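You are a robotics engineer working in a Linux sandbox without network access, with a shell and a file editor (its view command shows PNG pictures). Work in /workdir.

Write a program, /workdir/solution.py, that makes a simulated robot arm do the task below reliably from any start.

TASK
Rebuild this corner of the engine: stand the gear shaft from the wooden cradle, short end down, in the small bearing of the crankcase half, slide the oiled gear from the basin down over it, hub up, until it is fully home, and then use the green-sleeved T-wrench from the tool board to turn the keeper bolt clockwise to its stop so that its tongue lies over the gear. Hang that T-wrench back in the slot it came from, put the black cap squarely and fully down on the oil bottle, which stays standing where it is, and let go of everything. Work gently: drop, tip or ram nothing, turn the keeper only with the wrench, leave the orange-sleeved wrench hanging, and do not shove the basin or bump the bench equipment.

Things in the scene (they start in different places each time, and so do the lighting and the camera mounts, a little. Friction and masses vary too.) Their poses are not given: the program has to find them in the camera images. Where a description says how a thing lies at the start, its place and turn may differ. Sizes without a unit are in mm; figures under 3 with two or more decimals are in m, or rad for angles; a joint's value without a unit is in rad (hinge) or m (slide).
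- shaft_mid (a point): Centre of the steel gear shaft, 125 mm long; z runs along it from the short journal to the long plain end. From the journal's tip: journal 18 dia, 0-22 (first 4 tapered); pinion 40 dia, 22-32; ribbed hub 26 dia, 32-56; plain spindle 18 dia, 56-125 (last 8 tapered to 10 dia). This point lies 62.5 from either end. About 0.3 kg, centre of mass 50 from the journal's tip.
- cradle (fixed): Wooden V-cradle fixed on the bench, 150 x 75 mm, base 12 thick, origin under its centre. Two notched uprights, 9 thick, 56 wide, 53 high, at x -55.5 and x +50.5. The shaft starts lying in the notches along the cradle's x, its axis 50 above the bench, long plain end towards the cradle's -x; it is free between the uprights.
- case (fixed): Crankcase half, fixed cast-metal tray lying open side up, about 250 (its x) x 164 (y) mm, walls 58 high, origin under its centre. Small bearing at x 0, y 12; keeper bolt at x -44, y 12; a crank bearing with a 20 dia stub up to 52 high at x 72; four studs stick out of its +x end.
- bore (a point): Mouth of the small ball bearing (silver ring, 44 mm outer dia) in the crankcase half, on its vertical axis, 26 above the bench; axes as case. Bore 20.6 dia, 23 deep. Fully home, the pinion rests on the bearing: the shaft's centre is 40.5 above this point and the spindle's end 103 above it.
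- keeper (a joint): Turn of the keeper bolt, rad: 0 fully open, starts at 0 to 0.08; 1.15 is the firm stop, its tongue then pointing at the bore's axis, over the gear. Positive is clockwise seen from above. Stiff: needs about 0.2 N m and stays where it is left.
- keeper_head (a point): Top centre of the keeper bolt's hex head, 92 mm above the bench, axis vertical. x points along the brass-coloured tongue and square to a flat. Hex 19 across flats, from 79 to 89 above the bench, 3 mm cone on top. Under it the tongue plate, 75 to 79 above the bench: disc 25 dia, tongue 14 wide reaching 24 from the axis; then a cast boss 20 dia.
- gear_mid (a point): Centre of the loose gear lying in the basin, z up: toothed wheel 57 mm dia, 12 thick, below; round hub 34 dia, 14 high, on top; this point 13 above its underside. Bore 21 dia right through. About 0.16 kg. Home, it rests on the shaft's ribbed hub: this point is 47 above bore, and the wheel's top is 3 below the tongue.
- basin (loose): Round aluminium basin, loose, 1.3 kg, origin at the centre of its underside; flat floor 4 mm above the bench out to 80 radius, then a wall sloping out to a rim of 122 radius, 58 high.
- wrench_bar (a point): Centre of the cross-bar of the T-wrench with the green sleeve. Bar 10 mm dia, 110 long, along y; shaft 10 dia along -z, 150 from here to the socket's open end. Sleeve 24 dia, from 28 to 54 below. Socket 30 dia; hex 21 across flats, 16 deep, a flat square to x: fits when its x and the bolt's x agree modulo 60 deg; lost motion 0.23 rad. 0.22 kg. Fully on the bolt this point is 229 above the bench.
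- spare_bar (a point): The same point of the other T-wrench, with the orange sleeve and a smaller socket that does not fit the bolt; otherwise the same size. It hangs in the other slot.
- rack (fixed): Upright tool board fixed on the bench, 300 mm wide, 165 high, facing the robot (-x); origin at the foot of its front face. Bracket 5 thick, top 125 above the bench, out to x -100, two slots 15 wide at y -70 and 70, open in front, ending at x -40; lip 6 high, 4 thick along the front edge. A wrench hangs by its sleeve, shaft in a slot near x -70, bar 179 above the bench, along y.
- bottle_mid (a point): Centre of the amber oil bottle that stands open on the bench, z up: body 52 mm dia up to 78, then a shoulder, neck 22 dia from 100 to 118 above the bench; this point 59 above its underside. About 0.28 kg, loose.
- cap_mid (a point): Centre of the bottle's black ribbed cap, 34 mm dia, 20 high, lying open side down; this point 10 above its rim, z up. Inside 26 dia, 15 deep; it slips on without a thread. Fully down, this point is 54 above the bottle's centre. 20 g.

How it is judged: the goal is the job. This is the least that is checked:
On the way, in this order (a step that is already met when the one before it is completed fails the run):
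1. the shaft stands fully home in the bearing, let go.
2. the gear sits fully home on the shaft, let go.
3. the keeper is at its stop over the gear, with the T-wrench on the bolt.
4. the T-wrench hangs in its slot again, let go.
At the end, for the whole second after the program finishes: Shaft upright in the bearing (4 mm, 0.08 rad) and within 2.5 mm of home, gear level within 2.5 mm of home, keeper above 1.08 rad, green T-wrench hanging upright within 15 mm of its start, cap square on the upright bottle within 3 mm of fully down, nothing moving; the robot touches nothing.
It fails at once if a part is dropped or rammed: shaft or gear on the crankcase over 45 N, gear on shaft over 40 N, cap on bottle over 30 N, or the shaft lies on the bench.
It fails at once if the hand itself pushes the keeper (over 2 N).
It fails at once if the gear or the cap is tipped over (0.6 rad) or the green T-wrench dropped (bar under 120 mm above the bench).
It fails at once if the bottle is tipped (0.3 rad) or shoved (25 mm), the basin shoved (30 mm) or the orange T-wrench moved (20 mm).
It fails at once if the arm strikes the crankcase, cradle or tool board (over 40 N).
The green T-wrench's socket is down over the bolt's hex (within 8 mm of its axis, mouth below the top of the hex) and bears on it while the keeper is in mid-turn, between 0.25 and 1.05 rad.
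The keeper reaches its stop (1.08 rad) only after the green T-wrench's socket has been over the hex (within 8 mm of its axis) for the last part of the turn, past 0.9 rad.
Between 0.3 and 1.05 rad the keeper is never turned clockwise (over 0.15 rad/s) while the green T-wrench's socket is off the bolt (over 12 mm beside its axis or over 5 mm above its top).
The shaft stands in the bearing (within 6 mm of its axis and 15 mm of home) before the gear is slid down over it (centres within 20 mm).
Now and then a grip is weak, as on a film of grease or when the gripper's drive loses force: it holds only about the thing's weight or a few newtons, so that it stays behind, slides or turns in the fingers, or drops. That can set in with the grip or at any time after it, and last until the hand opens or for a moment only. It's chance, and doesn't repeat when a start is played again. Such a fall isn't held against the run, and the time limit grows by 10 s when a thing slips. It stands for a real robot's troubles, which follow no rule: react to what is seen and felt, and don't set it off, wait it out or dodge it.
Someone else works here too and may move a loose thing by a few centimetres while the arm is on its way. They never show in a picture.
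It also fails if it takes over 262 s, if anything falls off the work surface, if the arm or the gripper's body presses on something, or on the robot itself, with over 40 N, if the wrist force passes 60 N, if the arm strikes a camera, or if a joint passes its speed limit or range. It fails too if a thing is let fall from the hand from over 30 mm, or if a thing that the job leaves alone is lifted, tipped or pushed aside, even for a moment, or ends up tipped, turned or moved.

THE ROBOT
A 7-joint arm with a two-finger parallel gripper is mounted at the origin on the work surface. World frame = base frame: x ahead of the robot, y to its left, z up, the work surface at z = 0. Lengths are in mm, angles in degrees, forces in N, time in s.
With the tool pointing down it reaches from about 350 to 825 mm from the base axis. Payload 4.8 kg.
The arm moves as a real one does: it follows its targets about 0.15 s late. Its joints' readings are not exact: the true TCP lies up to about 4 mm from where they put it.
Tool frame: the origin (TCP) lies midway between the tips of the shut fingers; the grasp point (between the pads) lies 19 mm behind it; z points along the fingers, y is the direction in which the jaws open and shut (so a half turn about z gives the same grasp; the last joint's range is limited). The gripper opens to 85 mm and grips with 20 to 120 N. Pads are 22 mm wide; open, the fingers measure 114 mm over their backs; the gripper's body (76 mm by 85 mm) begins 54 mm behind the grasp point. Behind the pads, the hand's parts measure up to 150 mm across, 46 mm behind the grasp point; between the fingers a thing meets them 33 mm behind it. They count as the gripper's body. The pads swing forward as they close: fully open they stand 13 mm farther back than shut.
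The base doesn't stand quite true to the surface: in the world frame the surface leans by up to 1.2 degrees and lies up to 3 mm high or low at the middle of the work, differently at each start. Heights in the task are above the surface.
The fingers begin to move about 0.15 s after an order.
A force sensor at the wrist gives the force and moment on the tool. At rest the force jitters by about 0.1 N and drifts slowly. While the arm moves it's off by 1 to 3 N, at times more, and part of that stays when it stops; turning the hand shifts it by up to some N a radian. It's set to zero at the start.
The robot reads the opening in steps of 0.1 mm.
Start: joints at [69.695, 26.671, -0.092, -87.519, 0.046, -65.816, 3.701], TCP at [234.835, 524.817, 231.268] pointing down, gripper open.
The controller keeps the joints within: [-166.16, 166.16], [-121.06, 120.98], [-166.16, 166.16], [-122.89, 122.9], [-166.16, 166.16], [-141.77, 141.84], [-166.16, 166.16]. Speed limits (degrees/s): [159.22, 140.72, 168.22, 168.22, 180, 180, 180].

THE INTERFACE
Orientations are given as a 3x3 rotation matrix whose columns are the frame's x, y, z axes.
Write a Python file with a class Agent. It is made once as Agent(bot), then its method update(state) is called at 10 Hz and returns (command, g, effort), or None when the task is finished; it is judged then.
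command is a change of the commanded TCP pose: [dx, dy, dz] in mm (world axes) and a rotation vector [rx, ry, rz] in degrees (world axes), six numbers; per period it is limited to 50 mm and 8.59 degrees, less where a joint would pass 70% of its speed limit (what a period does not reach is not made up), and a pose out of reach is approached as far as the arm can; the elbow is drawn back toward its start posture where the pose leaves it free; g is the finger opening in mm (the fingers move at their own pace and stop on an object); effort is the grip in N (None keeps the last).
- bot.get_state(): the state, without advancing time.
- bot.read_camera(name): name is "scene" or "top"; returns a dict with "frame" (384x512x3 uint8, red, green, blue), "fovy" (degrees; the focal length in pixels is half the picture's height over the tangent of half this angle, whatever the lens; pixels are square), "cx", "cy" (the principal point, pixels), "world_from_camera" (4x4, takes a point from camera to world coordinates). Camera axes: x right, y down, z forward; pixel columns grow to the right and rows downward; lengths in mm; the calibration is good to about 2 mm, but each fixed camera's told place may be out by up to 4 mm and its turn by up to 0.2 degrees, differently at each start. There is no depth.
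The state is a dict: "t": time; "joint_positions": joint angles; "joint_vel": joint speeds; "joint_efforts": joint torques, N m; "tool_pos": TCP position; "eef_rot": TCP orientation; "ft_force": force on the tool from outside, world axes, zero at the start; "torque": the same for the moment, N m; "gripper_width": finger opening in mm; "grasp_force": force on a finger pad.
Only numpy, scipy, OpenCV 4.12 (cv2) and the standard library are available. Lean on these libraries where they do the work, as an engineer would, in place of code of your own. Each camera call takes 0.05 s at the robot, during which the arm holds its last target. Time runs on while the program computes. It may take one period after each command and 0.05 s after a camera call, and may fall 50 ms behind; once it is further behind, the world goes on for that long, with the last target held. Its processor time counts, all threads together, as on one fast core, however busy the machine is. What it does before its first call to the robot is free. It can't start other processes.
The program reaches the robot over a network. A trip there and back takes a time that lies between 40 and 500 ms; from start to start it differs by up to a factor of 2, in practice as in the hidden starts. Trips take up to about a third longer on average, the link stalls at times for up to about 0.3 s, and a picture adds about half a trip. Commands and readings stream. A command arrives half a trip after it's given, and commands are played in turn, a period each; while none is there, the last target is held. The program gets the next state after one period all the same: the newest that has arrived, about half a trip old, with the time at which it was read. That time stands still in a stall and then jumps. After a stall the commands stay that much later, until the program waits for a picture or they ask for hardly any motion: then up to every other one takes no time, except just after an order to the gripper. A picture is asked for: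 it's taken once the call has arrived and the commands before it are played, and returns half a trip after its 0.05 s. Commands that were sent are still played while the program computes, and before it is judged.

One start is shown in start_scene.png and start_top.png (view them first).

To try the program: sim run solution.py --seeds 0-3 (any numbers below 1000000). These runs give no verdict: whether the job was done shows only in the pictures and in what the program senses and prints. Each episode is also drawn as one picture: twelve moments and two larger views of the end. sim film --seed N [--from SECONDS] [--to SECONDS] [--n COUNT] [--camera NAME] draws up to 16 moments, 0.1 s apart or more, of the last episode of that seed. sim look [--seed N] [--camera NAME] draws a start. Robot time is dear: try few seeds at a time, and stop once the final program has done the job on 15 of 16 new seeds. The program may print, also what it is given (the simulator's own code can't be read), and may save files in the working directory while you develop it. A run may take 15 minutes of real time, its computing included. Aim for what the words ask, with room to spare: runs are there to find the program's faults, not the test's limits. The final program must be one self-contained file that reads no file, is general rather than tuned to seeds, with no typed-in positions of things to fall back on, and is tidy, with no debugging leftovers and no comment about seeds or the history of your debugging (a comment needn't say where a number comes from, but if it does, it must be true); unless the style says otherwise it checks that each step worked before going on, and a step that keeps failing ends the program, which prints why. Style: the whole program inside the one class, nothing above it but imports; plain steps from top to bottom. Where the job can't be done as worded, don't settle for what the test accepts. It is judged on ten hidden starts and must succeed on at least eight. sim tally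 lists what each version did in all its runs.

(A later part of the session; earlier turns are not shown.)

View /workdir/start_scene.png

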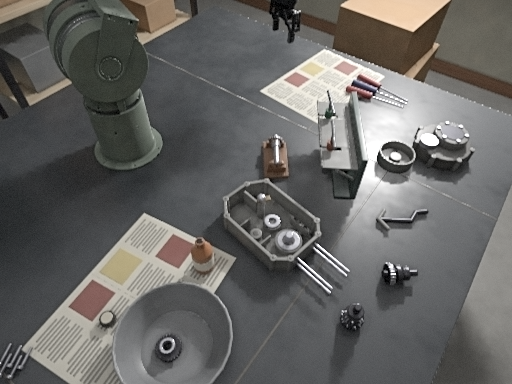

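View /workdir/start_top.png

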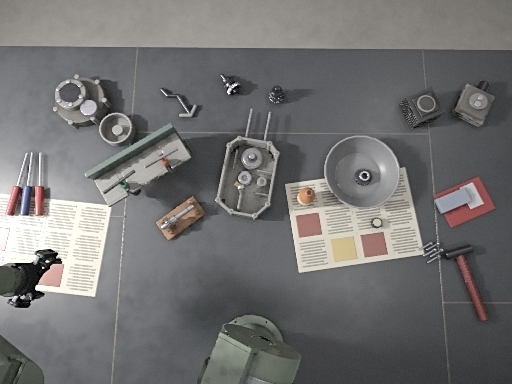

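```bash
cd /workdir && cat p1.txt
```

```bash
cd /workdir && cat p2.txt
```

```bash
cd /workdir && cat devtail.txt build.py lg.py u.py kp.py pv.py; ls; ls data | head -80; sim tally
```

```text
from collections import deque

import cv2
import numpy as np
from scipy.optimize import approx_fprime, least_squares, minimize_scalar
from scipy.spatial.transform import Rotation


class Agent:
    """Rebuilds the engine corner. Lengths are in mm, angles in degrees, poses are 4x4 matrices.

    The arm is far too stiff to find its way by pushing, so it is guided by sight: painted models
    of the things and of the hand are matched to the pictures, and one Kalman filter estimates the
    errors of both cameras, of the joint readings and of the bench along with the things' places.
    Each step is a generator that yields one command per period.
    """

    class Failure(Exception):
        """The job cannot go on; the text says why."""

    class Mishap(Exception):
        """A step went wrong, but is worth another try."""

    JOINT_AXES = np.array([[0, 0, 1], [0, 1, 0], [0, 0, 1], [0, -1, 0], [0, 0, 1], [0, -1, 0], [0, 0, 1.0]])
    LINKS = np.array([[0, 0, 347.08], [0, 109.6, 0], [0, 0, 463.42], [0, -83.28, 0],
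                      [0, 0, 401.18], [0, -63.8, 0], [0, 0, 365.59]])
    SENSOR = 180  # how far the force sensor lies behind the TCP
    JOINT_RANGE = np.array([166, 121, 166, 122.9, 166, 141.7, 166])
    CASE_RIM = np.array([[-95, 82], [95, 82], [125, 50], [125, -52], [94, -82], [-79, -82], [-125, -46], [-125, 32]]) - (0.4, 0)

    # Where each unknown sits in the filter's state; a thing has x, y and heading on the bench.
    SLOT = {"top": slice(0, 6), "scene": slice(6, 12), "joints": slice(12, 19), "bench": slice(19, 22),
            "case": slice(22, 25), "rack": slice(25, 28), "cradle": slice(28, 31), "wrench": slice(31, 34),
            "basin": slice(34, 37), "gear": slice(37, 40), "bottle": slice(40, 43), "cap": slice(43, 46)}
    # Per thing: landmark, least match score that counts as seen, error of a sighting in pixels.
    LOOKS = {"case": ((0, 12, 45), 0.4, 0.15), "rack": ((-40, 0, 140), 0.3, 0.3),
             "cradle": ((0, 0, 30), 0.2, 0.3),
             "wrench": ((0, 0, 160), 0.15, 0.3), "basin": ((0, 0, 58), 0.3, 1.0),
             "gear": ((0, 0, 30), 0.5, 0.15), "bottle": ((0, 0, 105), 0.25, 0.2), "cap": ((0, 0, 20), 0.5, 0.15)}

    def __init__(self, bot):
        self.bot = bot
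        self.x = np.zeros(46)
        camera_error = [0.12] * 3 + [2.5] * 3
        self.cov = np.diag(np.square(camera_error * 2 + [0.15] * 7 + [0.6, 0.6, 2.5] + [0.0] * 24))
        self.steps = self.job()
        self.state = self.start_joints = None
        self.aim = None        # where the commands sent so far will bring the hand
        self.rest = None       # the wrist's force and moment at the last standstill in free air
        self.held = None       # the part in the hand, and its pose there
        self.shaft_stands = False
        self.held_width = 0
        self.scene = None      # the latest scene picture
        self.loads = deque(maxlen=8)
        self.opening, self.effort = 85, 20

#STEPS
    # ------------------------------------------------------------------ finding things

    def survey(self):
        """Find every thing in the top picture, then sharpen all estimates with the scene picture."""
        top, scene = self.photograph("top"), self.photograph("scene")
        self.search(top, "case", range(-60, 61, 5))
        self.search(top, "rack", range(-60, 61, 4))
        self.search(top, "cradle", range(0, 180, 6))
        self.search(top, "basin")
        self.search(top, "gear", allowed=lambda xy: self.distance(xy, "basin") < 80)
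        self.search(top, "bottle", allowed=self.open_bench)
        self.search(top, "cap", allowed=self.open_bench)

        rack = self.x[self.SLOT["rack"]]
        slots = self.at(self.nudge((0, 0, rack[2]), (*rack[:2], 0)), [(-70, -70, 0), (-70, 70, 0)])
        self.choose(top, "wrench", [(*slot[:2], rack[2] + 90 + turn) for slot in slots for turn in range(-12, 13, 4)])
        self.align(top, "wrench", 3)
        if not self.sight(top, "wrench"):
            raise self.Failure("the green wrench is not to be seen")
        self.sight_hand(top)
        for name in ("case", "gear", "cap", "bottle", "basin", "rack"):
            self.sight(scene, name)

    def refind(self, view, name):
        """Look for a loose thing around its last known place; False if it is not seen there."""
        landmark, least, _ = self.LOOKS[name]
        shift, score = self.match_thing(view, name, 36, zoom=2)
        print("  refind", name, shift.round(1), round(score, 2))
        if score > least and np.linalg.norm(shift) > 1.5 and score > 1.3 * self.match_thing(view, name, 1, zoom=2)[1]:
            point = self.at(self.frame(name), landmark)
            slope = approx_fprime(np.zeros(2), lambda step: self.project(view, point + (*step, 0)), 0.01)
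            self.reset(name, self.x[self.SLOT[name]] + (*np.linalg.solve(slope, shift), 0))
            print(f"The {name} has moved")
        return self.sight(view, name)

    def open_bench(self, xy):
        """Which of these places are clear of the case, the board, the cradle and the basin."""
        free = (self.distance(xy, "basin") > 122) & (np.linalg.norm(xy, axis=-1) < 800)
        for name, low, high in (("case", (-125, -82), (125, 82)), ("rack", (-100, -150), (15, 150)),
                                ("cradle", (-95, -58), (95, 58))):
            local = self.at(np.linalg.inv(self.frame(name)), np.insert(xy, 2, 0, axis=-1))[..., :2]
            free &= ((local < low) | (local > high)).any(-1)
        return free

    def distance(self, xy, name):
        return np.linalg.norm(xy - self.frame(name)[:2, 3], axis=-1)

    def search(self, top, name, headings=(0,), allowed=None):
        """Look for a thing over the whole reach of the arm, in the top picture rectified to a plan."""
        channel, signed, shapes = self.model(name)[0]
        cell, height = 3.0, np.vstack([points for points, _ in shapes])[:, 2].mean()
        plan = np.stack(np.meshgrid(np.arange(100, 950, cell), np.arange(-650, 650, cell)), -1)
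        pixels = self.project(top, self.at(self.bench(), np.insert(plan, 2, height, axis=-1))).astype(np.float32)
        seen = self.seen_edges(cv2.remap(top[channel], pixels, None, cv2.INTER_CUBIC, borderMode=cv2.BORDER_REPLICATE), 1, signed)
        half = int(max(np.linalg.norm(points[:, :2], axis=1).max() for points, _ in shapes) / cell) + 4
        scores = []
        for heading in headings:
            outlines = [((self.at(self.pose(angles=heading), points)[:, :2] / cell + half + 0.5) * 3 - 0.5, shade) for points, shade in shapes]
            painting = cv2.resize(self.paint(outlines, (6 * half + 3,) * 2, 0), (2 * half + 1,) * 2, interpolation=cv2.INTER_AREA)
            drawn = self.drawn_edges(painting, 1, signed)
            scores.append(sum(cv2.filter2D(seen[..., k], -1, drawn[..., k], borderType=cv2.BORDER_CONSTANT) for k in (0, 1)))
        best = np.max(scores, 0) * (1 if allowed is None else allowed(plan))

        # Small round things have look-alikes and the cradle's base is the same from both ends,
        # so several guesses get a closer look.
        guesses = []
        for _ in range(1 if allowed is None else 5):
            i, j = cv2.minMaxLoc(best)[3]
            guesses.append((*plan[j, i], headings[np.argmax([score[j, i] for score in scores])]))
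            cv2.circle(best, (i, j), 8, -1, -1)
        if name == "cradle":
            guesses = [(*guesses[0][:2], guesses[0][2] + turn + nudge) for turn in (0, 180) for nudge in (-4, 0, 4)]
        self.choose(top, name, guesses)
        if len(headings) > 1:
            self.align(top, name, headings[1] - headings[0])
        if not self.sight(top, name):
            raise self.Failure(f"the {name} is not to be seen")

    def choose(self, view, name, guesses):
        """Start a thing's estimate from the guess that fits the picture best."""
        def fit(guess):
            self.reset(name, guess)
            return self.match_thing(view, name, 3)[1]
        self.reset(name, max(guesses, key=fit))

    def align(self, view, name, span):
        """Turn a thing's estimate to the heading that fits the picture best."""
        def misfit(heading):
            self.x[self.SLOT[name]][2] = heading
            return -self.match_thing(view, name, 3, zoom=3)[1]
        bounds = self.x[self.SLOT[name]][2] + np.array([-span, span])
        misfit(minimize_scalar(misfit, bounds=bounds, method="bounded", options={"xatol": 0.2}).x)

    # ------------------------------------------------------------------ the filter

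    def reset(self, name, place, doubt=6.0):
        """Forget what was known of a thing's place and start again from a guess."""
        slot = self.SLOT[name]
        self.x[slot] = place
        self.cov[slot, :] = self.cov[:, slot] = 0
        self.cov[slot, slot] = np.diag([doubt ** 2, doubt ** 2, 0])

    def fuse(self, predict, measure, noise):
        """One Kalman update. measure(reach) gives the offset from the prediction, or None."""
        slope = approx_fprime(self.x, predict, 1e-3)
        spread = slope @ self.cov @ slope.T + noise ** 2 * np.eye(len(slope))
        offset = measure(min(9, 1.5 + 3 * np.sqrt(spread.diagonal().max())))
        if offset is None or offset @ np.linalg.solve(spread, offset) > 14:
            return False
        gain = self.cov @ slope.T @ np.linalg.inv(spread)
        self.x += gain @ offset
        self.cov -= gain @ spread @ gain.T
        return True

    def sight(self, view, name):
        """Refine the estimates from a thing's place in a picture; False if it is not seen there."""
        landmark, least, noise = self.LOOKS[name]

        def measure(reach):
            shift, score = self.match_thing(view, name, reach)
            return shift if score > least else None
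        return self.fuse(lambda x: self.project(view, self.at(self.frame(name, x), landmark), x), measure, noise)

    def sight_hand(self, view):
        """Refine the estimates from the hand's place in a picture."""
        def measure(reach):
            hand = self.hand(view["joints"])
            shapes = self.placed(hand, self.hand_model(view["width"]))
            window = np.vstack([points for points, _ in shapes[:-2]] + [self.at(hand, self.disc(38, 160))])
            shift, score = self.match(view, [("grey", True, shapes)], reach, window=window)
            return shift if score > 0.42 else None
        return self.fuse(lambda x: self.project(view, self.at(self.hand(view["joints"], x), (0, 0, 70)), x), measure, 0.3)

    def bench(self, x=None):
        roll, pitch, height = (self.x if x is None else x)[self.SLOT["bench"]]
        return self.pose((520, 0, height)) @ self.nudge((roll, pitch, 0)) @ self.pose((-520, 0, 0))

    def frame(self, name, x=None):
        """A thing's pose, with the origin on the bench under it."""
        east, north, heading = (self.x if x is None else x)[self.SLOT[name]]
        return self.bench(x) @ self.nudge((0, 0, heading), (east, north, 0))

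    def hand(self, joints=None, x=None):
        """The hand's true pose: origin at the TCP, y across the jaws, z back along the fingers."""
        joints = self.state["joint_positions"] if joints is None else joints
        return self.chain(joints + (self.x if x is None else x)[self.SLOT["joints"]])[-1]

    def chain(self, joints):
        """The pose at the end of each link; the last is the TCP."""
        pose, poses = np.eye(4), []
        for axis, link, angle in zip(self.JOINT_AXES, self.LINKS, joints):
            pose = pose @ self.nudge(axis * angle)
            pose[:3, 3] += pose[:3, :3] @ link
            poses.append(pose)
        return poses[:-1] + [pose @ np.diag([-1, 1, -1, 1])]

    # ------------------------------------------------------------------ pictures

    def photograph(self, camera):
        shot = self.bot.read_camera(camera)
        self.state = self.bot.get_state()
        red, green, blue = cv2.split(shot["frame"].astype(np.float32))
        grey = 0.299 * red + 0.587 * green + 0.114 * blue
        return {"camera": camera, "pose": shot["world_from_camera"], "centre": (shot["cx"], shot["cy"]),
                "focal": len(grey) / 2 / np.tan(np.radians(shot["fovy"] / 2)),
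                "joints": self.state["joint_positions"], "width": self.state["gripper_width"], "grey": grey,
                "amber": 120 * np.clip(np.minimum(red - green, 2 * (green - blue)), 0, None) / (grey + 30),
                "green": 200 * np.clip(green - np.maximum(red, blue), 0, None) / (grey + 30)}

    def camera(self, view, x=None):
        error = (self.x if x is None else x)[self.SLOT[view["camera"]]]
        return view["pose"] @ self.nudge(error[:3], error[3:])

    def project(self, view, points, x=None):
        local = self.at(np.linalg.inv(self.camera(view, x)), points)
        return local[..., :2] / local[..., 2:] * view["focal"] + view["centre"]

    def match_thing(self, view, name, reach, pose=None, zoom=4):
        pose = self.frame(name) if pose is None else pose
        layers = [(channel, signed, self.placed(pose, shapes)) for channel, signed, shapes in self.model(name)]
        hand = self.placed(self.hand(view["joints"]), self.hand_model(view["width"]))
        return self.match(view, layers, reach, cover=hand, zoom=zoom)

    def match(self, view, layers, reach, window=None, cover=(), zoom=4):
        """Slide a painted model over the picture: the best shift in pixels, and its score (at most 1)."""
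        if window is None:
            window = np.vstack([points for _, _, shapes in layers for points, _ in shapes])
        extent = self.project(view, window)
        corner = extent.min(0) - 3
        size = np.int32((extent.max(0) + 3 - corner) * zoom)
        margin = int(reach * zoom)
        hidden = [((self.project(view, points) - corner) * zoom + margin, 0) for points, _ in cover]
        visible = cv2.erode(self.paint(hidden, size + 2 * margin, 1), None, iterations=zoom)[..., None]
        scores = 0
        for channel, signed, shapes in layers:
            outlines = [((self.project(view, points) - corner) * zoom, shade) for points, shade in shapes]
            drawn = self.drawn_edges(self.paint(outlines, size, 0), zoom, signed)
            crop = cv2.warpAffine(view[channel], np.c_[np.eye(2), corner * zoom - margin] / zoom, tuple(size + 2 * margin),
                                  flags=cv2.INTER_CUBIC | cv2.WARP_INVERSE_MAP, borderMode=cv2.BORDER_REPLICATE)
            scores += cv2.matchTemplate(self.seen_edges(crop, zoom, signed) * visible, drawn, cv2.TM_CCORR) / len(layers)
        _, score, _, (i, j) = cv2.minMaxLoc(scores)
        peak = np.array([i, j], float)
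        if 0 < min(i, j) and max(i, j) < 2 * margin:
            for k, (before, top, after) in enumerate((scores[j, i - 1:i + 2], scores[j - 1:j + 2, i])):
                peak[k] += 0.5 * (before - after) / (before - 2 * top + after - 1e-9)
        return (peak - margin) / zoom, score

    @staticmethod
    def paint(outlines, size, ground):
        canvas = np.full((size[1], size[0]), ground, np.float32)
        for points, shade in outlines:
            cv2.fillConvexPoly(canvas, cv2.convexHull(np.int32(np.round(points * 16))), float(shade), cv2.LINE_8, 4)
        return canvas

    @staticmethod
    def gradient(image, blur, signed):
        """Edge vectors; unsigned ones have their angle doubled, so that opposite edges agree."""
        image = cv2.GaussianBlur(image, (0, 0), blur)
        across, down = cv2.Sobel(image, cv2.CV_32F, 1, 0) / 8, cv2.Sobel(image, cv2.CV_32F, 0, 1) / 8
        strength = cv2.magnitude(across, down)[..., None]
        if signed:
            return np.dstack([across, down]), strength
        return np.dstack([across ** 2 - down ** 2, 2 * across * down]) / (strength + 1e-6), strength

    def seen_edges(self, image, zoom, signed):
        edges, strength = self.gradient(image, 0.3 * zoom, signed)
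        return edges / np.sqrt(strength ** 2 + (10 / zoom) ** 2)

    def drawn_edges(self, canvas, zoom, signed):
        edges, strength = self.gradient(canvas, 0.5 * zoom, signed)
        return edges / (strength.sum() + 1e-6)

    # ------------------------------------------------------------------ models

    def model(self, name):
        """A thing's looks, in layers: picture channel, whether light and dark can be trusted, and
        convex shapes with shades, painted in order on a ground of shade 0."""
        disc, box, drum = self.disc, self.box, self.drum
        if name == "case":
            corners = [disc(4, 58, *corner) for corner in self.CASE_RIM]
            walls = [(np.vstack([corners[k - 1], corners[k]]), 1) for k in range(8)]
            bosses = [(disc(7.5, 58, *corner), 1) for corner in self.CASE_RIM * 0.985]
            return [("grey", True, [(disc(22, 26, 0, 12), 2), (disc(10.3, 26, 0, 12), 0)] + walls + bosses)]
        if name == "rack":
            slots = [(box((-101, -40), (y - 7.5, y + 7.5), [125]), 0) for y in (-70, 70)]
            return [("grey", False, [(box((-100, 0), (-146, 146), [125]), 1), *slots, (box((0, 15), (-150, 150), [165]), 2)])]
        if name == "cradle":
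            base = [(box((-75, 75), (-37.5, 37.5), [12]), 1)]
            shaft = self.placed(self.pose((63.5, 0, 50), "y", -90), self.shaft_model())
            return [("amber", True, base), ("grey", False, base), ("amber", True, shaft), ("grey", False, shaft)]
        if name == "wrench":
            sleeve, steel = drum(12, 125, 151), [drum(5, 151, 179), box((-55, 55), (-5, 5), [179])]
            return [("green", True, [(sleeve, 1)] + [(part, 0) for part in steel]),
                    ("grey", False, [(part, 1) for part in [sleeve] + steel])]
        if name == "basin":
            return [("grey", True, [(disc(123, 58, n=48), 1), (disc(118, 58, n=48), 0)])]
        if name == "gear":
            return [("grey", True, [(drum(28, 4, 16), -0.5), (disc(17, 30), 1), (disc(10.5, 30), -1)])]
        if name == "bottle":
            shoulder, neck = np.vstack([drum(26, 58, 78), disc(11, 100)]), drum(11, 100, 118)
            body = [(np.vstack([shoulder, disc(26, 0)]), 1), (neck, 1)]
            return [("amber", True, [(shoulder, 1)]), ("grey", False, body),
                    ("grey", True, [(disc(11.5, 118), 0.5), (disc(8.5, 118), -1)])]
        return [("grey", True, [(drum(17, 0, 20), -0.5), (disc(14, 20), 1)])]

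    def held_model(self, name):
        """The looks of a part in the hand."""
        if name == "shaft":
            return [("grey", True, [(self.disc(6, 125), 1)]), ("grey", False, self.shaft_model())]
        if name == "wrench":
            return [("grey", False, self.solid(name)), self.model(name)[0]]
        return self.model(name)

    def shaft_model(self):
        """The shaft, with the origin at the journal's tip."""
        return [(self.drum(radius, low, high), -1) for radius, low, high in
                ((8, 0, 22), (19, 22, 32), (13, 32, 56), (9, 56, 117), (6, 117, 125))]

    def hand_model(self, width):
        """The gripper's four-bar linkage at this opening, as convex shapes in the hand's frame."""
        def link(half_thickness, radius, *centres):
            outline = np.vstack([self.disc(radius, 0, *centre, n=12)[:, :2] for centre in centres])
            return np.vstack([np.insert(outline, 0, x, axis=1) for x in (-half_thickness, half_thickness)])
        swing = np.arcsin((width / 2 - 5.6) / 57.5)
        root, pivot = np.array([13.2, 101.7]), np.array([30.6, 107.7])
        knee = root + 57.5 * np.array([np.sin(swing), -np.cos(swing)])
        elbow = pivot + 31.7 * np.array([np.cos(swing - 0.648), np.sin(swing - 0.648)])
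        heel = knee + (18, 6)
        y, z = knee
        finger = [(self.box((-8, 8), (y - 8, y), (z - 43.4, z - 7)), -0.5),
                  (self.box((-6.5, 6.5), (y, y + 5.5), (z - 37, z)), -1),
                  (link(16, 6, root, 0.35 * root + 0.65 * knee), -1), (link(10, 6, root, knee), -1),
                  (link(4, 4.5, pivot, elbow), -1), (link(11.5, 6, elbow, heel), -1),
                  (link(10, 2.3, heel, knee, knee + (1, -5)), -1)]
        palm = link(7.5, 6, *[(side * y, z) for side in (-1, 1) for y, z in ((30, 125), (36, 111), (36, 104), (15, 77.5))])
        body = np.vstack([self.disc(30, 125), self.drum(36, 127.7, 174)])
        return ([(points * (1, side, 1), shade) for points, shade in finger for side in (-1, 1)]
                + [(palm, -1), (body, -1), (self.drum(29.5, 174, 260), -1)])

    # ------------------------------------------------------------------ geometry

    @staticmethod
    def pose(position=(0, 0, 0), axes="z", angles=0):
        pose = np.eye(4)
        pose[:3, :3] = Rotation.from_euler(axes, angles, degrees=True).as_matrix()
        pose[:3, 3] = position
        return pose

    @staticmethod
    def nudge(rotation_vector, position=(0, 0, 0)):
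        pose = np.eye(4)
        pose[:3, :3] = cv2.Rodrigues(np.radians(rotation_vector))[0]
        pose[:3, 3] = position
        return pose

    @staticmethod
    def at(pose, points):
        return np.asarray(points, float) @ pose[:3, :3].T + pose[:3, 3]

    def placed(self, pose, shapes):
        return [(self.at(pose, points), shade) for points, shade in shapes]

    @staticmethod
    def disc(radius, z, x=0, y=0, n=24):
        angles = np.linspace(0, 2 * np.pi, n, endpoint=False)
        return np.c_[x + radius * np.cos(angles), y + radius * np.sin(angles), np.full(n, z)]

    def drum(self, radius, low, high):
        return np.vstack([self.disc(radius, low), self.disc(radius, high)])

    @staticmethod
    def box(xs, ys, zs):
        return np.array([[x, y, z] for x in xs for y in ys for z in zs], float)
```

```text
    def update(self, state):
        self.state = state
        self.loads.append(np.r_[state["ft_force"], state["torque"]])
        try:
            return next(self.steps), self.opening, self.effort
        except StopIteration:
            return None
        except self.Failure as why:
            print(f"Stopped at {state['t']:.0f} s: {why}")
            return None

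    # ------------------------------------------------------------------ the job

    def job(self):
        self.start_joints = self.state["joint_positions"]
        self.survey()
        self.aim = self.hand()
        yield from self.show_hand()
        for step in (self.stand_shaft, self.fit_gear, self.close_keeper, self.hang_wrench, self.cap_bottle):
            views = None
            for _ in range(4):
                try:
                    yield from step(views)
                    break
                except self.Mishap as why:
                    print(f"At {self.state['t']:.0f} s: {why}")
                    views = yield from self.stand_back()
            else:
                raise self.Failure(f"{step.__name__.replace('_', ' ')} keeps going wrong")
        print(f"Job done at {self.state['t']:.0f} s")

    def show_hand(self):
        """Lean the hand where both cameras see it broadside, to tie them to the arm."""
        self.opening = 40
        yield from self.travel(self.pose((390, 290, 215), "ZY", (120, 30)))
        yield from self.look("scene", "top")

    def stand_back(self):
        """After a mishap: open the hand, withdraw to the start pose and take a fresh look at the bench.

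        The pictures go to the step's next try, which first finds out where its part has got to.
        """
        self.held = None
        yield from self.look()
        yield from self.let_go(max(self.opening, self.state["gripper_width"] + 10, 32))
        yield from self.move(self.aim @ self.pose((0, 0, 70)), speed=100)
        yield from self.travel(self.hand(self.start_joints))
        return (yield from self.look("scene", "top"))

    def stand_shaft(self, views):
        lying, standing = self.pose((63.5, 0, 50), "y", -90), self.pose((0, 12, 4))
        if views and not self.shaft_in_cradle(views[1], lying):
            if not self.shows(views, "shaft", self.frame("case") @ standing):
                raise self.Failure("the shaft has fallen where it cannot be picked up")
            self.shaft_stands = True
            return
        grasp, azimuth = self.plan_shaft(lying)
        self.opening = 32
        yield from self.travel(self.frame("cradle") @ grasp @ self.pose((0, 0, 80)))
        yield from self.look("scene")
        yield from self.move(self.frame("cradle") @ grasp @ self.pose((0, 0, 25)), speed=100)
        yield from self.approach(self.frame("cradle") @ grasp)
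        yield from self.grip("shaft", self.frame("cradle") @ lying, 18)
        yield from self.lift(15)
        yield from self.move(self.aim @ self.pose((0, 0, 80)), speed=150)

        home = standing @ self.pose(angles=azimuth)
        yield from self.travel(self.carrying(self.frame("case") @ home, 55))
        yield from self.inspect("scene", "top")
        yield from self.insert(self.frame("case") @ home, tip=0, entry=22, stop=-4, hollow=False)
        yield from self.let_go(28)
        yield from self.move(self.aim @ self.pose((0, 0, 60)), speed=100)
        yield from self.move(self.raised(self.aim, 40))
        if not self.shows((yield from self.look("scene", "top")), "shaft", self.frame("case") @ standing):
            raise self.Mishap("the shaft is not seen standing in the bearing")
        self.shaft_stands = True

    def shaft_in_cradle(self, top, lying):
        shapes = self.placed(self.frame("cradle") @ lying, self.shaft_model())
        shift, score = self.match(top, [("amber", True, shapes), ("grey", False, shapes)], 3)
        print("  in cradle", shift.round(2), round(score, 2))
        return score > 0.25 and np.linalg.norm(shift) < 2

    def plan_shaft(self, lying):
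        """The grasp on the lying shaft, and the side of the case from which the hand then stands it up.

        The hand leans along the shaft, so that it still points downward after the quarter turn,
        and rolls about the shaft as far as it must to keep clear of the tool board.
        """
        cradle, shaft = self.frame("cradle"), self.filled(self.shaft_model())
        options = []
        for lean in (45, 38, 31, 24):
            held = np.linalg.inv(self.pose((-21, 0, 50), "y", -lean) @ self.pose((0, 0, -13))) @ lying
            for roll in range(-50, 11, 10):
                grasp = lying @ self.pose(angles=-roll) @ np.linalg.inv(held)
                hand = cradle @ grasp
                lifted = self.raised(hand, 15)
                path = [hand @ self.pose((0, 0, back)) for back in (0, 30, 80)] + [lifted, self.raised(hand @ self.pose((0, 0, 80)), 50)]
                room = min(self.clearance(path, self.hand_points(32), ["rack", "wrench", "case"]),
                           self.clearance([lifted @ self.pose((0, 0, back)) @ held for back in (40, 80)], shaft, ["rack", "wrench"]),
                           self.clearance([hand], self.hand_points(32), ["cradle"]) + 8)
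                options.append((min(room, 18) - abs(roll) / 25 - abs(lean - 40) / 10, grasp, held))
        for _, grasp, held in sorted(options, key=lambda option: -option[0]):
            if self.reachable(cradle @ grasp):
                for azimuth in (105, 115, 95, 125, 85):
                    if self.reachable(self.frame("case") @ self.pose((0, 12, 4), "z", azimuth) @ np.linalg.inv(held)):
                        return grasp, azimuth
        raise self.Failure("the shaft cannot be reached")

    def fit_gear(self, views):
        # The jaws lie across the case, away from the keeper.
        home = self.pose((0.4, 12, 56), "z", -20)
        if views:
            if self.shows(views, "gear", self.frame("case") @ home):
                return
            self.search(views[1], "gear", allowed=lambda xy: self.open_bench(xy) | (self.distance(xy, "basin") < 80))
        yield from self.pick_upright("gear", [self.x[self.SLOT["case"]][2] - 20], top=30, grasp=19)
        yield from self.travel(self.carrying(self.frame("case") @ home, 85))
        yield from self.inspect("scene")
        yield from self.insert(self.frame("case") @ home, tip=4, entry=69, stop=1)
        yield from self.let_go(44)
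        yield from self.move(self.raised(self.aim, 80), speed=120)
        if not self.shows((yield from self.look("scene")), "gear", self.frame("case") @ home):
            raise self.Mishap("the gear is not seen home on the shaft")

    def close_keeper(self, views):
        if views and not self.shows(views, "wrench", self.frame("wrench")):
            yield from self.take_wrench_on_bolt(views)
        else:
            yield from self.take_wrench(self.frame("wrench"))
            yield from self.lift(35)
            yield from self.move(self.pose(-60 * self.frame("rack")[:3, 0]) @ self.aim, speed=80)
            # One flat of the socket lies along the bar, and one of the bolt across the tongue.
            flat = np.degrees(1.15 - 0.04) - 90
            home = self.pose((-44, 12, 50), "z", flat + 60 * round((30 - flat - self.x[self.SLOT["case"]][2]) / 60))
            yield from self.travel(self.carrying(self.frame("case") @ home, 45))
            yield from self.inspect("scene")
            yield from self.insert(self.frame("case") @ home @ self.pose((0, -0.7, 0)), tip=29, entry=11, stop=-4.5)
        yield from self.turn_keeper()

    def take_wrench(self, place):
        self.opening, self.effort = 36, 20
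        yield from self.travel(place @ self.pose((0, 0, 205)))
        yield from self.look("scene")
        yield from self.approach(place @ self.pose((0, 0, 157)))
        yield from self.grip("wrench", place, 10)

    def take_wrench_on_bolt(self, views):
        """Take hold again of a wrench that was left standing on the bolt."""
        places = [self.frame("case") @ self.pose((-44, 12, 50), "z", turn) for turn in range(-130, 50, 5)]
        place = max(places, key=lambda place: self.match_part(views[1], "wrench", place, 1.5)[1])
        if not self.shows(views, "wrench", place):
            raise self.Failure("the wrench has fallen where it cannot be picked up")
        yield from self.take_wrench(place)
        yield from self.look()

    def hang_wrench(self, views):
        rack = self.frame("rack")
        if views:
            if self.shows(views, "wrench", self.frame("wrench"), within=4):
                return
            yield from self.take_wrench_on_bolt(views)
        # The socket is wedged on the hex. Unwinding it only while it slides off leaves the keeper where it is.
        self.effort = 50
        yield from self.pause(4)
        yield from self.move(self.raised(self.aim, 2))
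        axis = self.hand() @ self.held[1]
        yield from self.move(axis @ self.pose((0, 0, 12), "z", 8) @ np.linalg.inv(axis) @ self.aim, speed=8)
        yield from self.lift(45)

        x, y, _ = self.at(np.linalg.inv(rack), self.frame("wrench")[:3, 3])
        slot = self.pose((x, 70 * np.sign(y), 0), "z", 90)
        outside = self.pose((-60, 0, 0)) @ slot
        yield from self.travel(self.carrying(rack @ outside, 35))
        yield from self.inspect("scene")
        rack = self.frame("rack")
        yield from self.move(self.carrying(rack @ outside, 35))
        if not (yield from self.feel(60 * rack[:3, 0], 20)):
            raise self.Failure("the wrench does not go into its slot")
        if (yield from self.feel(-30 * rack[:3, 2], 15)):
            yield from self.feel(-8 * rack[:3, 2], 2.5)
        yield from self.let_go(36)
        self.effort = 20
        yield from self.move(self.raised(self.aim, 70), speed=120)
        views = yield from self.look("scene", "top")
        if not self.shows(views, "wrench", self.frame("wrench"), within=4):
            raise self.Mishap("the wrench is not seen hanging in its slot")

    def turn_keeper(self):
        """Turn clockwise until the torque rises above what the bolt's friction takes: that is the stop.

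        The socket cams over the hex a few degrees later, and sooner if it rides up, so the turn is
        slow and the socket is kept down.
        """
        first = self.hand()
        axis = first @ self.held[1]
        start, give = np.linalg.inv(axis) @ self.aim, np.zeros(3)
        sent, running, stopped = 0, [], False
        while sent < 150 and not stopped:
            turned = -Rotation.from_matrix((self.hand() @ np.linalg.inv(first))[:3, :3]).as_rotvec(degrees=True)[2]
            force, torque = self.loads[-1][:3] - self.rest[:3], np.mean(list(self.loads)[-2:], 0)[5] - self.rest[5]
            if torque > 0.7:
                raise self.Failure("the keeper jams")
            if torque > 0.09:
                running.append(torque)
            stopped = turned > 68 and len(running) > 20 and torque > np.median(running[-45:-5]) + 0.05
            sent = min(sent + 0.6, max(sent, turned + 5.5))
            rise = self.hand()[2, 3] - first[2, 3] - 0.3
            give += self.give_way(force * (0.5, 0.5, 0.25)) - (0, 0, 0.06 * max(0, rise) * (force[2] < 4))
            yield self.command(self.pose(give) @ axis @ self.pose(angles=-min(sent, turned + 2) if stopped else -sent) @ start)
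        yield from self.pause(5)
        print("turned", round(turned, 1), round(torque, 2), np.round(np.median(running[-45:-5]), 2), give.round(1), round(self.loads[-1][5] - self.rest[5], 2))
        if not stopped:
            raise self.Mishap("the keeper's stop was not felt")

    def cap_bottle(self, views):
        if views:
            if self.shows(views, "cap", self.frame("bottle") @ self.pose((0, 0, 103))):
                return
            self.refind(views[1], "bottle")
            self.search(views[1], "cap", allowed=lambda xy: self.open_bench(xy) | (self.distance(xy, "basin") < 65))
        # The scene camera sees between the fingers best when the jaws lie across its view.
        toward_camera = self.camera(self.scene)[:2, 3] - self.frame("cap")[:2, 3]
        facing = np.degrees(np.arctan2(toward_camera[1], toward_camera[0]))
        turns = sorted(facing + np.arange(-80, 91, 10), key=lambda turn: abs(turn - facing))
        yield from self.pick_upright("cap", turns, top=20, grasp=5)
        home = self.pose((0, 0, 103), "z", facing)
        for height in (70, 45):
            yield from self.travel(self.carrying(self.frame("bottle") @ home, height))
            view, = yield from self.inspect("scene")
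            self.refind(view, "bottle")
        yield from self.insert(self.frame("bottle") @ home, tip=0, entry=15, stop=0.5)
        yield from self.let_go(50)
        yield from self.move(self.raised(self.aim, 70), speed=120)
        if not self.shows((yield from self.look("scene")), "cap", self.frame("bottle") @ home):
            raise self.Mishap("the cap is not seen down on the bottle")

    # ------------------------------------------------------------------ taking and placing

    def pick_upright(self, name, turns, top, grasp):
        """Take the gear or the cap from above, at the first of the headings that leaves room for the hand."""
        def room(turn):
            hand = self.frame(name) @ self.pose((0, 0, grasp), "z", turn)
            return min(18, self.clearance([hand], self.hand_points(50), ["bottle", "case"] + ["basin"] * (name == "cap")))
        self.opening = 50
        for height in (140, top + 18):
            for _ in range(3):
                before, turn = self.frame(name), max(turns, key=room)
                yield from self.travel(before @ self.pose((0, 0, height), "z", turn))
                view, = yield from self.look("scene")
                for thing in (name, "basin", "bottle")[:3 if height == 140 else 1]:
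                    self.refind(view, thing)
                if self.distance(before[:2, 3], name) < 4:
                    break
        yield from self.move(self.frame(name) @ self.pose((0, 0, top + 8), "z", turn), speed=60)
        yield from self.approach(self.frame(name) @ self.pose((0, 0, grasp), "z", turn))
        yield from self.grip(name, self.frame(name) @ self.pose(angles=turn), 34)
        yield from self.lift(20)

    def approach(self, grasp):
        """Bring the open fingers around a part."""
        if not (yield from self.feel(grasp[:3, 3] - self.aim[:3, 3], 12)):
            raise self.Mishap("the open fingers met something")
        yield from self.look()

    def grip(self, name, part, width):
        """Close on a part that lies at the given pose. The jaws centre and square it; the rest stays."""
        self.opening = width + 5
        yield from self.pause(3)
        # The pads swing forward as they squeeze, so the hand draws back as much.
        self.opening = 0
        yield from self.move(self.aim @ self.pose((0, 0, 1)))
        yield from self.work_fingers(0)
        if abs(self.state["gripper_width"] - width + 1) > 2.5:
            raise self.Mishap(f"the fingers missed the {name}")
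        inside = np.linalg.inv(self.hand()) @ part
        tilt = np.degrees(np.arctan2(inside[0, 2], inside[2, 2]))
        self.held, self.held_width = (name, self.pose((inside[0, 3], 0, inside[2, 3]), "y", tilt)), self.state["gripper_width"]
        print(name, "width", round(self.held_width, 1), round(self.state["grasp_force"]), inside[:3, 3].round(1), round(tilt, 1), (self.state["ft_force"] - self.rest[:3]).round(1))

    def lift(self, height):
        """Raise the part, and wait to see that it has come along."""
        yield from self.move(self.raised(self.aim, height), speed=60)
        yield from self.pause(6)
        yield self.command(self.aim)

    def let_go(self, opening):
        self.held = None
        yield from self.work_fingers(opening)

    def work_fingers(self, opening):
        """Give the fingers an order and wait until they have stopped."""
        self.opening = opening
        yield from self.pause(3)
        for _ in range(6):
            before = self.state["gripper_width"]
            self.photograph("scene")
            if abs(self.state["gripper_width"] - before) < 0.3:
                break
            yield from self.pause(1)

    def inspect(self, *cameras):
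        """Take pictures, and see whether the part has slid or turned in the fingers."""
        views = yield from self.look(*cameras)
        name, inside = self.held
        for view in views:
            s, c = self.match_part(view, name, self.hand(view["joints"]) @ inside, 3)
            print("  inspect", name, view["camera"], s.round(2), round(c, 2))
        return views

    def match_part(self, view, name, pose, reach, zoom=4):
        layers = [(channel, signed, self.placed(pose, shapes)) for channel, signed, shapes in self.held_model(name)]
        return self.match(view, layers, reach, zoom=zoom)

    def shows(self, views, name, pose, within=1.5):
        """Whether any of the pictures shows the part within so many pixels of this pose."""
        fits = [self.match_part(view, name, pose, within + 2) for view in views]
        print("  shows", name, [(s.round(2).tolist(), round(c, 2)) for s, c in fits])
        least = {"shaft": 0.3, "gear": 0.4, "wrench": 0.2, "cap": 0.5}[name]
        return any(score > least and np.linalg.norm(shift) < within for shift, score in fits)

    def carrying(self, place, height=0):
        """The hand's pose that puts the held part this high above a place."""
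        return place @ self.pose((0, 0, height)) @ np.linalg.inv(self.held[1])

    def insert(self, home, tip, entry, stop, hollow=True):
        """Lower the held part from the height where it engages to the height where it is let go.

        If it lands on an edge, the wrist's moment tells on which side of its tip; a hollow part
        is then moved toward that side and a solid one away from it.
        """
        def height():
            return (np.linalg.inv(home) @ self.hand() @ self.held[1])[2, 3]
        up = home[:3, 2]
        yield from self.move(self.carrying(home, entry + 6), speed=60)
        yield from self.look()
        yield from self.move(self.carrying(home, entry + 4))
        for _ in range(9):
            for low, speed in ((entry - 5, 2.5), (4, 10), (stop, 2.5)):
                drop = (np.linalg.inv(home) @ self.aim @ self.held[1])[2, 3] - low
                free = drop <= 0 or (yield from self.feel(-drop * up, speed))
                if not free:
                    break
            before = np.mean(list(self.loads)[:5], 0)
            pressed = np.zeros(6)
            for _ in range(7):
                load = self.loads[-1] - before
                pressed += load * max(0, load[:3] @ up - 2)
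                yield from self.pause(1)
            print("insert", free, (np.linalg.inv(home) @ self.hand() @ self.held[1])[:3, 3].round(1), (self.state["ft_force"] - self.rest[:3]).round(1))
            if height() < min(entry / 2.5, 9):
                return
            lever = self.at(self.hand() @ self.held[1], (0, 0, tip)) - self.at(self.hand(), (0, 0, self.SENSOR))
            moment = 1000 * pressed[3:] - np.cross(lever, pressed[:3])
            side = np.cross(up, moment) * (1 if hollow else -1)
            sideways = pressed[:3] - (pressed[:3] @ up) * up
            print("   contact", (side / (pressed[:3] @ up + 1e-9)).round(1), (sideways / (pressed[:3] @ up + 1e-9)).round(2))
            if np.linalg.norm(sideways) > 0.4 * pressed[:3] @ up:
                side = sideways
            yield from self.move(self.raised(self.aim, 2.5))
            yield from self.move(self.pose(1.1 * side / (np.linalg.norm(side) + 1e-9)) @ self.aim)
            yield from self.pause(4)
        raise self.Failure(f"the {self.held[0]} does not go into its place")

    # ------------------------------------------------------------------ moving

    def command(self, pose):
        if self.held and self.state["gripper_width"] < self.held_width - 4:
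            raise self.Mishap(f"the {self.held[0]} slipped out of the fingers")
        turn = Rotation.from_matrix(pose[:3, :3] @ self.aim[:3, :3].T).as_rotvec(degrees=True)
        shift = pose[:3, 3] - self.aim[:3, 3]
        self.aim = pose
        return np.r_[shift, turn]

    def pause(self, periods):
        for _ in range(periods):
            yield np.zeros(6)

    def look(self, *cameras):
        """Come to rest and take pictures, which also waits for all commands to be played."""
        yield from self.pause(4)
        views = [self.photograph(camera) for camera in cameras or ["scene"]]
        self.scene = views[0]
        if cameras:
            for view in views:
                self.sight_hand(view)
        self.aim = self.hand()
        self.rest = np.r_[self.state["ft_force"], self.state["torque"]]
        return views

    def between(self, start, end, shares):
        """Poses along a straight line. Lean and heading change separately, and the heading never
        passes through the backward direction, where the last joint would run out of range."""
        def split(pose):
            axis = np.cross((0, 0, 1), pose[:3, 2])
            lean = axis * np.degrees(np.arccos(min(pose[2, 2], 1))) / (np.linalg.norm(axis) + 1e-12)
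            level = self.nudge(-lean) @ pose
            return np.r_[pose[:3, 3], lean, np.degrees(np.arctan2(level[1, 0], level[0, 0]))]
        a, b = split(start), split(end)
        return [self.nudge(c[3:6], c[:3]) @ self.nudge((0, 0, c[6])) for c in a + np.outer(shares, b - a)]

    def move(self, goal, speed=300):
        """A smooth straight move; speed is its peak."""
        halves = self.between(self.aim, goal, (0, 0.5, 1))
        angle = sum(np.degrees(Rotation.from_matrix(a[:3, :3] @ b[:3, :3].T).magnitude()) for a, b in zip(halves, halves[1:]))
        distance = np.linalg.norm(goal[:3, 3] - self.aim[:3, 3])
        seconds = max(1.5 * distance / speed, 1.5 * angle / 60, np.sqrt(distance / 150))
        shares = np.linspace(0, 1, int(seconds * 10) + 3)[1:]
        for pose in self.between(self.aim, goal, shares ** 2 * (3 - 2 * shares)):
            yield self.command(pose)

    def travel(self, goal):
        """Up, across and down, at the least height at which the hand and its load clear everything."""
        points = self.hand_points(max(self.opening, self.state["gripper_width"]))
        things = ["rack", "wrench", "case", "cradle", "basin", "bottle"]
        if np.linalg.norm(goal[:2, 3] - self.aim[:2, 3]) < 6:
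            things = []
        if self.held:
            points = np.vstack([points, self.at(self.held[1], self.filled(self.solid(self.held[0])))])
            things = [name for name in things if name != self.held[0]]
        # Loose things may have been moved since they were last seen from afar.
        slack = 50 if np.linalg.norm(goal[:2, 3] - self.aim[:2, 3]) > 20 else 0
        for height in range(0, 361, 20):
            start, end = [self.raised(pose, max(0, height - pose[2, 3])) for pose in (self.aim, goal)]
            if self.clearance(self.between(start, end, np.linspace(0, 1, 16)), points[::3], things, slack) > 15:
                break
        for pose in (start, end, goal):
            if not np.allclose(pose, self.aim):
                yield from self.move(pose)

    def feel(self, way, speed, limit=4):
        """Creep along a straight way; False if something is in it.

        Force readings come late, so the command never runs far ahead of where the hand was last
        seen, which bounds the overrun. The path gives way to sideways force, and what the joints'
        friction leaves undone sideways is made up.
        """
        start, length = self.aim, np.linalg.norm(way)
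        direction = way / length
        across = np.eye(3) - np.outer(direction, direction)
        sent, give = 0, np.zeros(3)
        while sent < length:
            moved = self.hand()[:3, 3] - start[:3, 3]
            force = self.state["ft_force"] - self.rest[:3]
            if -force @ direction > limit:
                yield self.command(self.pose((moved @ direction - 0.7 - sent) * direction) @ self.aim)
                return False
            sent = min(length, sent + speed / 10, max(sent, moved @ direction + 1.2 + 0.6 * speed))
            step = self.give_way(across @ force)
            give += step
            trim = np.zeros(3) if step.any() else 0.05 * np.clip(across @ (give - moved), -1.5, 1.5)
            yield self.command(self.pose(give + sent * direction) @ start) + (*trim, 0, 0, 0)
        return True

    @staticmethod
    def give_way(force):
        """How far to yield to a force in one period."""
        return 0.012 * force * max(0, 1 - 2.5 / (np.linalg.norm(force) + 1e-9))

    def raised(self, pose, height):
        return self.pose(self.bench()[:3, 2] * height) @ pose

    # ------------------------------------------------------------------ clearance

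    def solid(self, name):
        if name == "shaft":
            return self.shaft_model()
        if name == "wrench":
            bar = self.at(self.pose((0, 0, 179), "y", 90), self.drum(5, -55, 55))
            return [(self.drum(15, 29, 56), 1), (self.drum(5, 56, 179), 1), (self.drum(12, 125, 151), 1), (bar, 1)]
        return [(self.drum(28.5, 4, 30) if name == "gear" else self.drum(17, 0, 20), 1)]

    def hand_points(self, width):
        return self.filled(self.hand_model(width))

    @staticmethod
    def filled(shapes):
        """Points on the chords of convex shapes."""
        random, clouds = np.random.default_rng(0), []
        for points, _ in shapes:
            ends = points[random.integers(len(points), size=(2, 150))]
            clouds += [points[::2], ends[0] + random.random((150, 1)) * (ends[1] - ends[0])]
        return np.vstack(clouds)

    def clearance(self, poses, points, things, slack=0):
        """The least distance between the points, carried through the poses, and the things."""
        green = np.sign(self.at(np.linalg.inv(self.frame("rack")), self.frame("wrench")[:3, 3])[1]) * 70
        def wrench(x, y):
            return [((x - 8, y - 56, 173), (x + 8, y + 56, 185)), ((x - 16, y - 16, 29), (x + 16, y + 16, 151))]
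        boxes = {"rack": [((-100, -147, 119), (0, 147, 131)), ((0, -150, 0), (15, 150, 165))] + wrench(-70, -green),
                 "wrench": [((-56, -8, 173), (56, 8, 185)), ((-16, -16, 29), (16, 16, 151))],
                 "cradle": [((-75, -38, 0), (75, 38, 12)), ((-60, -28, 0), (-51, 28, 53)), ((46, -28, 0), (55, 28, 53))],
                 "case": [((-132, -89, 0), (235, 89, 58)), ((-56, 0, 0), (-32, 24, 92))] + [((-9, 3, 0), (9, 21, 129))] * self.shaft_stands}
        drums = {"basin": (124 + slack, 58), "bottle": (26 + slack, 120)}
        cloud, least = np.vstack([self.at(pose, points) for pose in poses]), np.inf
        for name in things:
            local = self.at(np.linalg.inv(self.frame(name)), cloud)
            gaps = [np.maximum(low - local, local - high) for low, high in boxes.get(name, [])]
            if name in drums:
                gaps.append(np.c_[np.hypot(local[:, 0], local[:, 1]), local[:, 2]] - drums[name])
            for gap in gaps:
                gap = gap.clip(0)
                least = min(least, np.sqrt(np.einsum("ij,ij->i", gap, gap).min()))
        return least

    def reachable(self, pose):
        """Whether the arm gets there well inside its joint ranges, with the wrist clear of everything."""
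        def misfit(joints):
            reached = self.chain(joints)[-1]
            return np.r_[reached[:3, 3] - pose[:3, 3], 200 * (reached[:3, :3] - pose[:3, :3]).ravel(), 0.02 * (joints - self.start_joints)]
        wrist = self.at(pose, (0, 0, 366))
        guess = np.r_[np.degrees(np.arctan2(wrist[1], wrist[0])), self.start_joints[1:6], -60]
        fit = least_squares(misfit, guess, bounds=(3 - self.JOINT_RANGE, self.JOINT_RANGE - 3), max_nfev=15)
        elbow, forearm_end, wrist, tcp = [link[:3, 3] for link in self.chain(fit.x)[3:]]
        spine = np.vstack([np.linspace(elbow, forearm_end, 8), np.linspace(wrist, 1.6 * forearm_end - 0.6 * wrist, 3), [0.75 * wrist + 0.25 * tcp]])
        self.q = fit.x
        return np.linalg.norm(fit.fun[:12]) < 1 and self.clearance([np.eye(4)], spine, ["rack", "wrench", "case", "bottle"]) > 80
```

```text

import pickle as _pk, os as _os, inspect as _in
_Base = Agent
class Agent(_Base):
    def __init__(s, bot):
        super().__init__(bot)
        s._tag = None; s._last = ''
        class B:
            def read_camera(_, n):
                c = bot.read_camera(n); st = bot.get_state()
                if s._tag is None:
                    s._tag = '%d' % abs(int(c['world_from_camera'][0, 3] * 100)); print('tag', s._tag)
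                    s._f = open('/workdir/data/r%s.log' % s._tag, 'wb'); s._p = open('/workdir/data/r%s.pics' % s._tag, 'wb')
                _pk.dump(dict(n=n, c=c, st=st, x=s.x.copy(), held=s.held, where=s._where()), s._p); s._p.flush()
                return c
            def get_state(_): return bot.get_state()
        s.bot = B()
    def _where(s):
        g = s.steps; o = []
        if g.gi_running:
            f = _in.currentframe()
            while f:
                if f.f_code.co_flags & 0x20: o.insert(0, '%s:%d' % (f.f_code.co_name, f.f_lineno))
                f = f.f_back
            return '/'.join(o[1:])
        while g is not None and g.gi_frame is not None:
            o.append('%s:%d' % (g.gi_code.co_name, g.gi_frame.f_lineno)); g = g.gi_yieldfrom
        return '/'.join(o[1:])
    def update(s, st):
        r = super().update(st)
        if s._tag and s.aim is not None:
            _pk.dump(dict(st, aim=s.aim, hand=s.hand(st['joint_positions']), where=s._where(), g=s.opening, rest=s.rest), s._f); s._f.flush()
        return r
    def fuse(s, p, m, n):
        def m2(r):
            s._o = m(r); return s._o
        return super().fuse(p, m2, n)
    def match(s, *a, **k):
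        r = super().match(*a, **k); s._sc = r; return r
    def sight_hand(s, v):
        b = s.hand()[:3, 3]; ok = super().sight_hand(v)
        if VERB: print('   hand %s t=%.0f' % (v['camera'], s.state['t']), s._sc[0].round(2), round(s._sc[1], 2), ok)
        return ok
    def sight(s, v, n):
        ok = super().sight(v, n)
        if VERB and s.aim is not None or not ok: print('   see', n, v['camera'], s._sc[0].round(2), round(s._sc[1], 2), ok)
        return ok
VERB = 0
open('solution.py','w').write(open('p1.txt').read().replace('#STEPS\n',open('p2.txt').read()))
open('dev.py','w').write(open('solution.py').read()+open('devtail.txt').read())
from u import *
import sys
L=rd(f'data/r{sys.argv[1]}.log');a,b=float(sys.argv[2]),float(sys.argv[3]);n=int(sys.argv[4]) if len(sys.argv)>4 else 2
np.set_printoptions(precision=1)
for l in [l for l in L if a<=l['t']<=b][::n]:
    r=l['rest'] if l['rest'] is not None else np.zeros(6)
    print(f"{l['t']:.1f}",l['hand'][:3,3],l['aim'][:3,3]-l['hand'][:3,3],'F',l['ft_force']-r[:3],'T',((l['torque']-r[3:])*100).round(),'g',round(l['g'],1),round(l['gripper_width'],1),round(l['grasp_force']),l['where'].split('/')[-1])
import pickle,cv2,numpy as np
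def load(k): return pickle.load(open(f'/workdir/data/s{k}.pkl','rb'))
def proj(c,P):
    T=np.linalg.inv(c['world_from_camera']);q=np.asarray(P,float)@T[:3,:3].T+T[:3,3]
    f=192/np.tan(np.radians(c['fovy'])/2)
    return q[...,:2]/q[...,2:]*f+[c['cx'],c['cy']]
def back(c,uv,z):
    f=192/np.tan(np.radians(c['fovy'])/2);T=c['world_from_camera']
    d=T[:3,:3]@[(uv[0]-c['cx'])/f,(uv[1]-c['cy'])/f,1];return T[:3,3]+d*(z-T[2,3])/d[2]
def crop(im,x0,y0,x1,y1,s): return cv2.resize(im[y0:y1,x0:x1,::-1],None,fx=s,fy=s,interpolation=cv2.INTER_CUBIC)
def rd(fn):
    L=[];f=open(fn,'rb')
    while 1:
        try:L.append(pickle.load(f))
        except Exception:return L
np.set_printoptions(precision=2,suppress=True,linewidth=200)
def ortho(c,z,cx,cy,yaw,hw,hh,res,im=None):
    u,v=np.meshgrid(np.arange(-hw,hw+1e-6,res),np.arange(hh,-hh-1e-6,-res));co,si=np.cos(yaw),np.sin(yaw)
    uv=proj(c,np.stack([cx+co*u-si*v,cy+si*u+co*v,u*0+z],-1)).astype(np.float32)
    return cv2.remap(c['frame'] if im is None else im,uv[...,0],uv[...,1],cv2.INTER_CUBIC)
def grid(im,hw,hh,res,step=20):
    im=np.ascontiguousarray(im[...,::-1]).clip(0,255).astype(np.uint8)
    for x in range(-(hw//step)*step,hw+1,step):
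        for y in range(-(hh//step)*step,hh+1,step):
            cv2.circle(im,(int((x+hw)/res),int((hh-y)/res)),3 if x==0 or y==0 else 1,(0,0,255),-1)
    return im
from u import *
import sys
from solution import Agent
from vis import sheet
A=Agent(None);ims=[]
for tag in sys.argv[1:]:
  P=rd(f'data/r{tag}.pics')
  for p in [P[0],P[1],[q for q in P if q['n']=='top'][-1],[q for q in P if q['n']=='scene'][-1]]:
    c=p['c'];A.x=P[-1]['x'];v=dict(camera=p['n'],pose=c['world_from_camera'],centre=(c['cx'],c['cy']),focal=192/np.tan(np.radians(c['fovy']/2)))
    a,b=np.meshgrid(np.arange(-84,30,.3),np.arange(57,-33,-.3));uv=A.project(v,A.at(A.frame('case'),np.stack([a,b,a*0+79],-1))).astype(np.float32)
    im=cv2.remap(c['frame'][...,::-1],uv,None,cv2.INTER_CUBIC).copy();cv2.line(im,(133,150),(280,150),(255,0,0));ims.append(im)
sheet(ims,'pics/a.png',4)
from u import *
import sys
from solution import Agent
from vis import sheet
A=Agent(None);ims=[];a,b=float(sys.argv[2]),float(sys.argv[3]);Z=5
for p in rd(f'data/r{sys.argv[1]}.pics'):
    if not a<=p['st']['t']<=b or 'work_f' in p['where']: continue
    c=p['c'];A.x=p['x'];v=dict(camera=p['n'],pose=c['world_from_camera'],centre=(c['cx'],c['cy']),focal=192/np.tan(np.radians(c['fovy']/2)))
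    H=A.hand(p['st']['joint_positions']);sh=A.placed(H@p['held'][1],A.solid(p['held'][0])) if p['held'] else []
    u,w=A.project(v,np.vstack([x for x,_ in sh]).mean(0) if sh else H[:3,3]);M=np.array([[Z,0,190-Z*u],[0,Z,190-Z*w]])
    im=cv2.warpAffine(c['frame'][...,::-1],M,(380,380),flags=cv2.INTER_CUBIC);im=(255*(im/255.)**.8).astype(np.uint8)
    for x,_ in sh:
        for q in cv2.convexHull(np.int32(A.project(v,x)*Z+M[:,2]))[::2]: cv2.circle(im,tuple(q[0]),1,(0,0,255),-1)
    cv2.putText(im,f"{p['n']} {p['st']['t']:.0f}",(5,15),0,.5,(0,255,255));ims.append(im)
sheet(ims[:25],'pics/a.png',5)
avg.py
base.txt
build.py
cap.py
data
dev.py
dev2.py
devtail.txt
dist.py
e1.py
e2.py
e3.py
e4.py
kin.py
kp.py
lg.py
o1.txt
p1.txt
p2.txt
pics
plan.py
pv.py
solution.py
start_scene.png
start_top.png
t1.py
t10.py
t2.py
t3.py
t4.py
t5.py
t6.py
t7.py
t8.py
t9.py
tl.py
u.py
v.py
vis.py
z.py
z2.py
e1.log
e1.pics
e2.log
e2.pics
e3.log
e3.pics
e4.log
e4_2.pics
e4_9.pics
hp.pkl
r26048.log
r26048.pics
r28429.log
r28429.pics
r29037.log
r29037.pics
r29365.log
r29365.pics
r31467.log
r31467.pics
r32301.log
r32301.pics
rough.pkl
s0.pkl
s1.pkl
s10.pkl
s11.pkl
s12.pkl
s13.pkl
s14.pkl
s15.pkl
s2.pkl
s3.pkl
s4.pkl
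s5.pkl
s6.pkl
s7.pkl
s8.pkl
s9.pkl
x0.pkl
x1.pkl
x10.pkl
x11.pkl
x12.pkl
x13.pkl
x14.pkl
x15.pkl
x2.pkl
x3.pkl
x4.pkl
x5.pkl
x6.pkl
x7.pkl
x8.pkl
x9.pkl
versions 1-1: 1 runs
version 2, cap.py: 15 runs, on seeds 1-15; peak wrist force 0 N, highest fall 0 mm, largest shift of a thing to be left alone 0 mm
version 3, e1.py: 1 runs, on seeds 0; peak wrist force 61 N, highest fall 0 mm, largest shift of a thing to be left alone 0 mm
version 4, e1.py: 1 runs, on seeds 0; peak wrist force 61 N, highest fall 0 mm, largest shift of a thing to be left alone 0 mm
version 5, e2.py: 1 runs, on seeds 0; peak wrist force 44 N, highest fall 0 mm, largest shift of a thing to be left alone 0 mm
version 6, e3.py: 1 runs, on seeds 0; peak wrist force 1 N, highest fall 0 mm, largest shift of a thing to be left alone 0 mm
version 7, e4.py: 2 runs, on seeds 2,9; peak wrist force 56 N, highest fall 0 mm, largest shift of a thing to be left alone 0 mm
version 8, dev.py: 1 runs, on seeds 0; peak wrist force 40 N, highest fall 0 mm, largest shift of a thing to be left alone 5 mm
version 9, dev.py: 4 runs, on seeds 0,5,8,13; peak wrist force 23 N, highest fall 2 mm, largest shift of a thing to be left alone 4 mm
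version 10, dev2.py: 2 runs, on seeds 0,8; peak wrist force 25 N, highest fall 0 mm, largest shift of a thing to be left alone 1 mm
version 11, dev2.py: 2 runs, on seeds 5,13; peak wrist force 30 N, highest fall 0 mm, largest shift of a thing to be left alone 4 mm
version 12, dev.py: 4 runs, on seeds 0,5,8,13; peak wrist force 34 N, highest fall 1 mm, largest shift of a thing to be left alone 451 mm
version 13, dev.py: 4 runs, on seeds 0,5,7,14; peak wrist force 49 N, highest fall 1 mm, largest shift of a thing to be left alone 8 mm
The program as it stands hasn't run.
```

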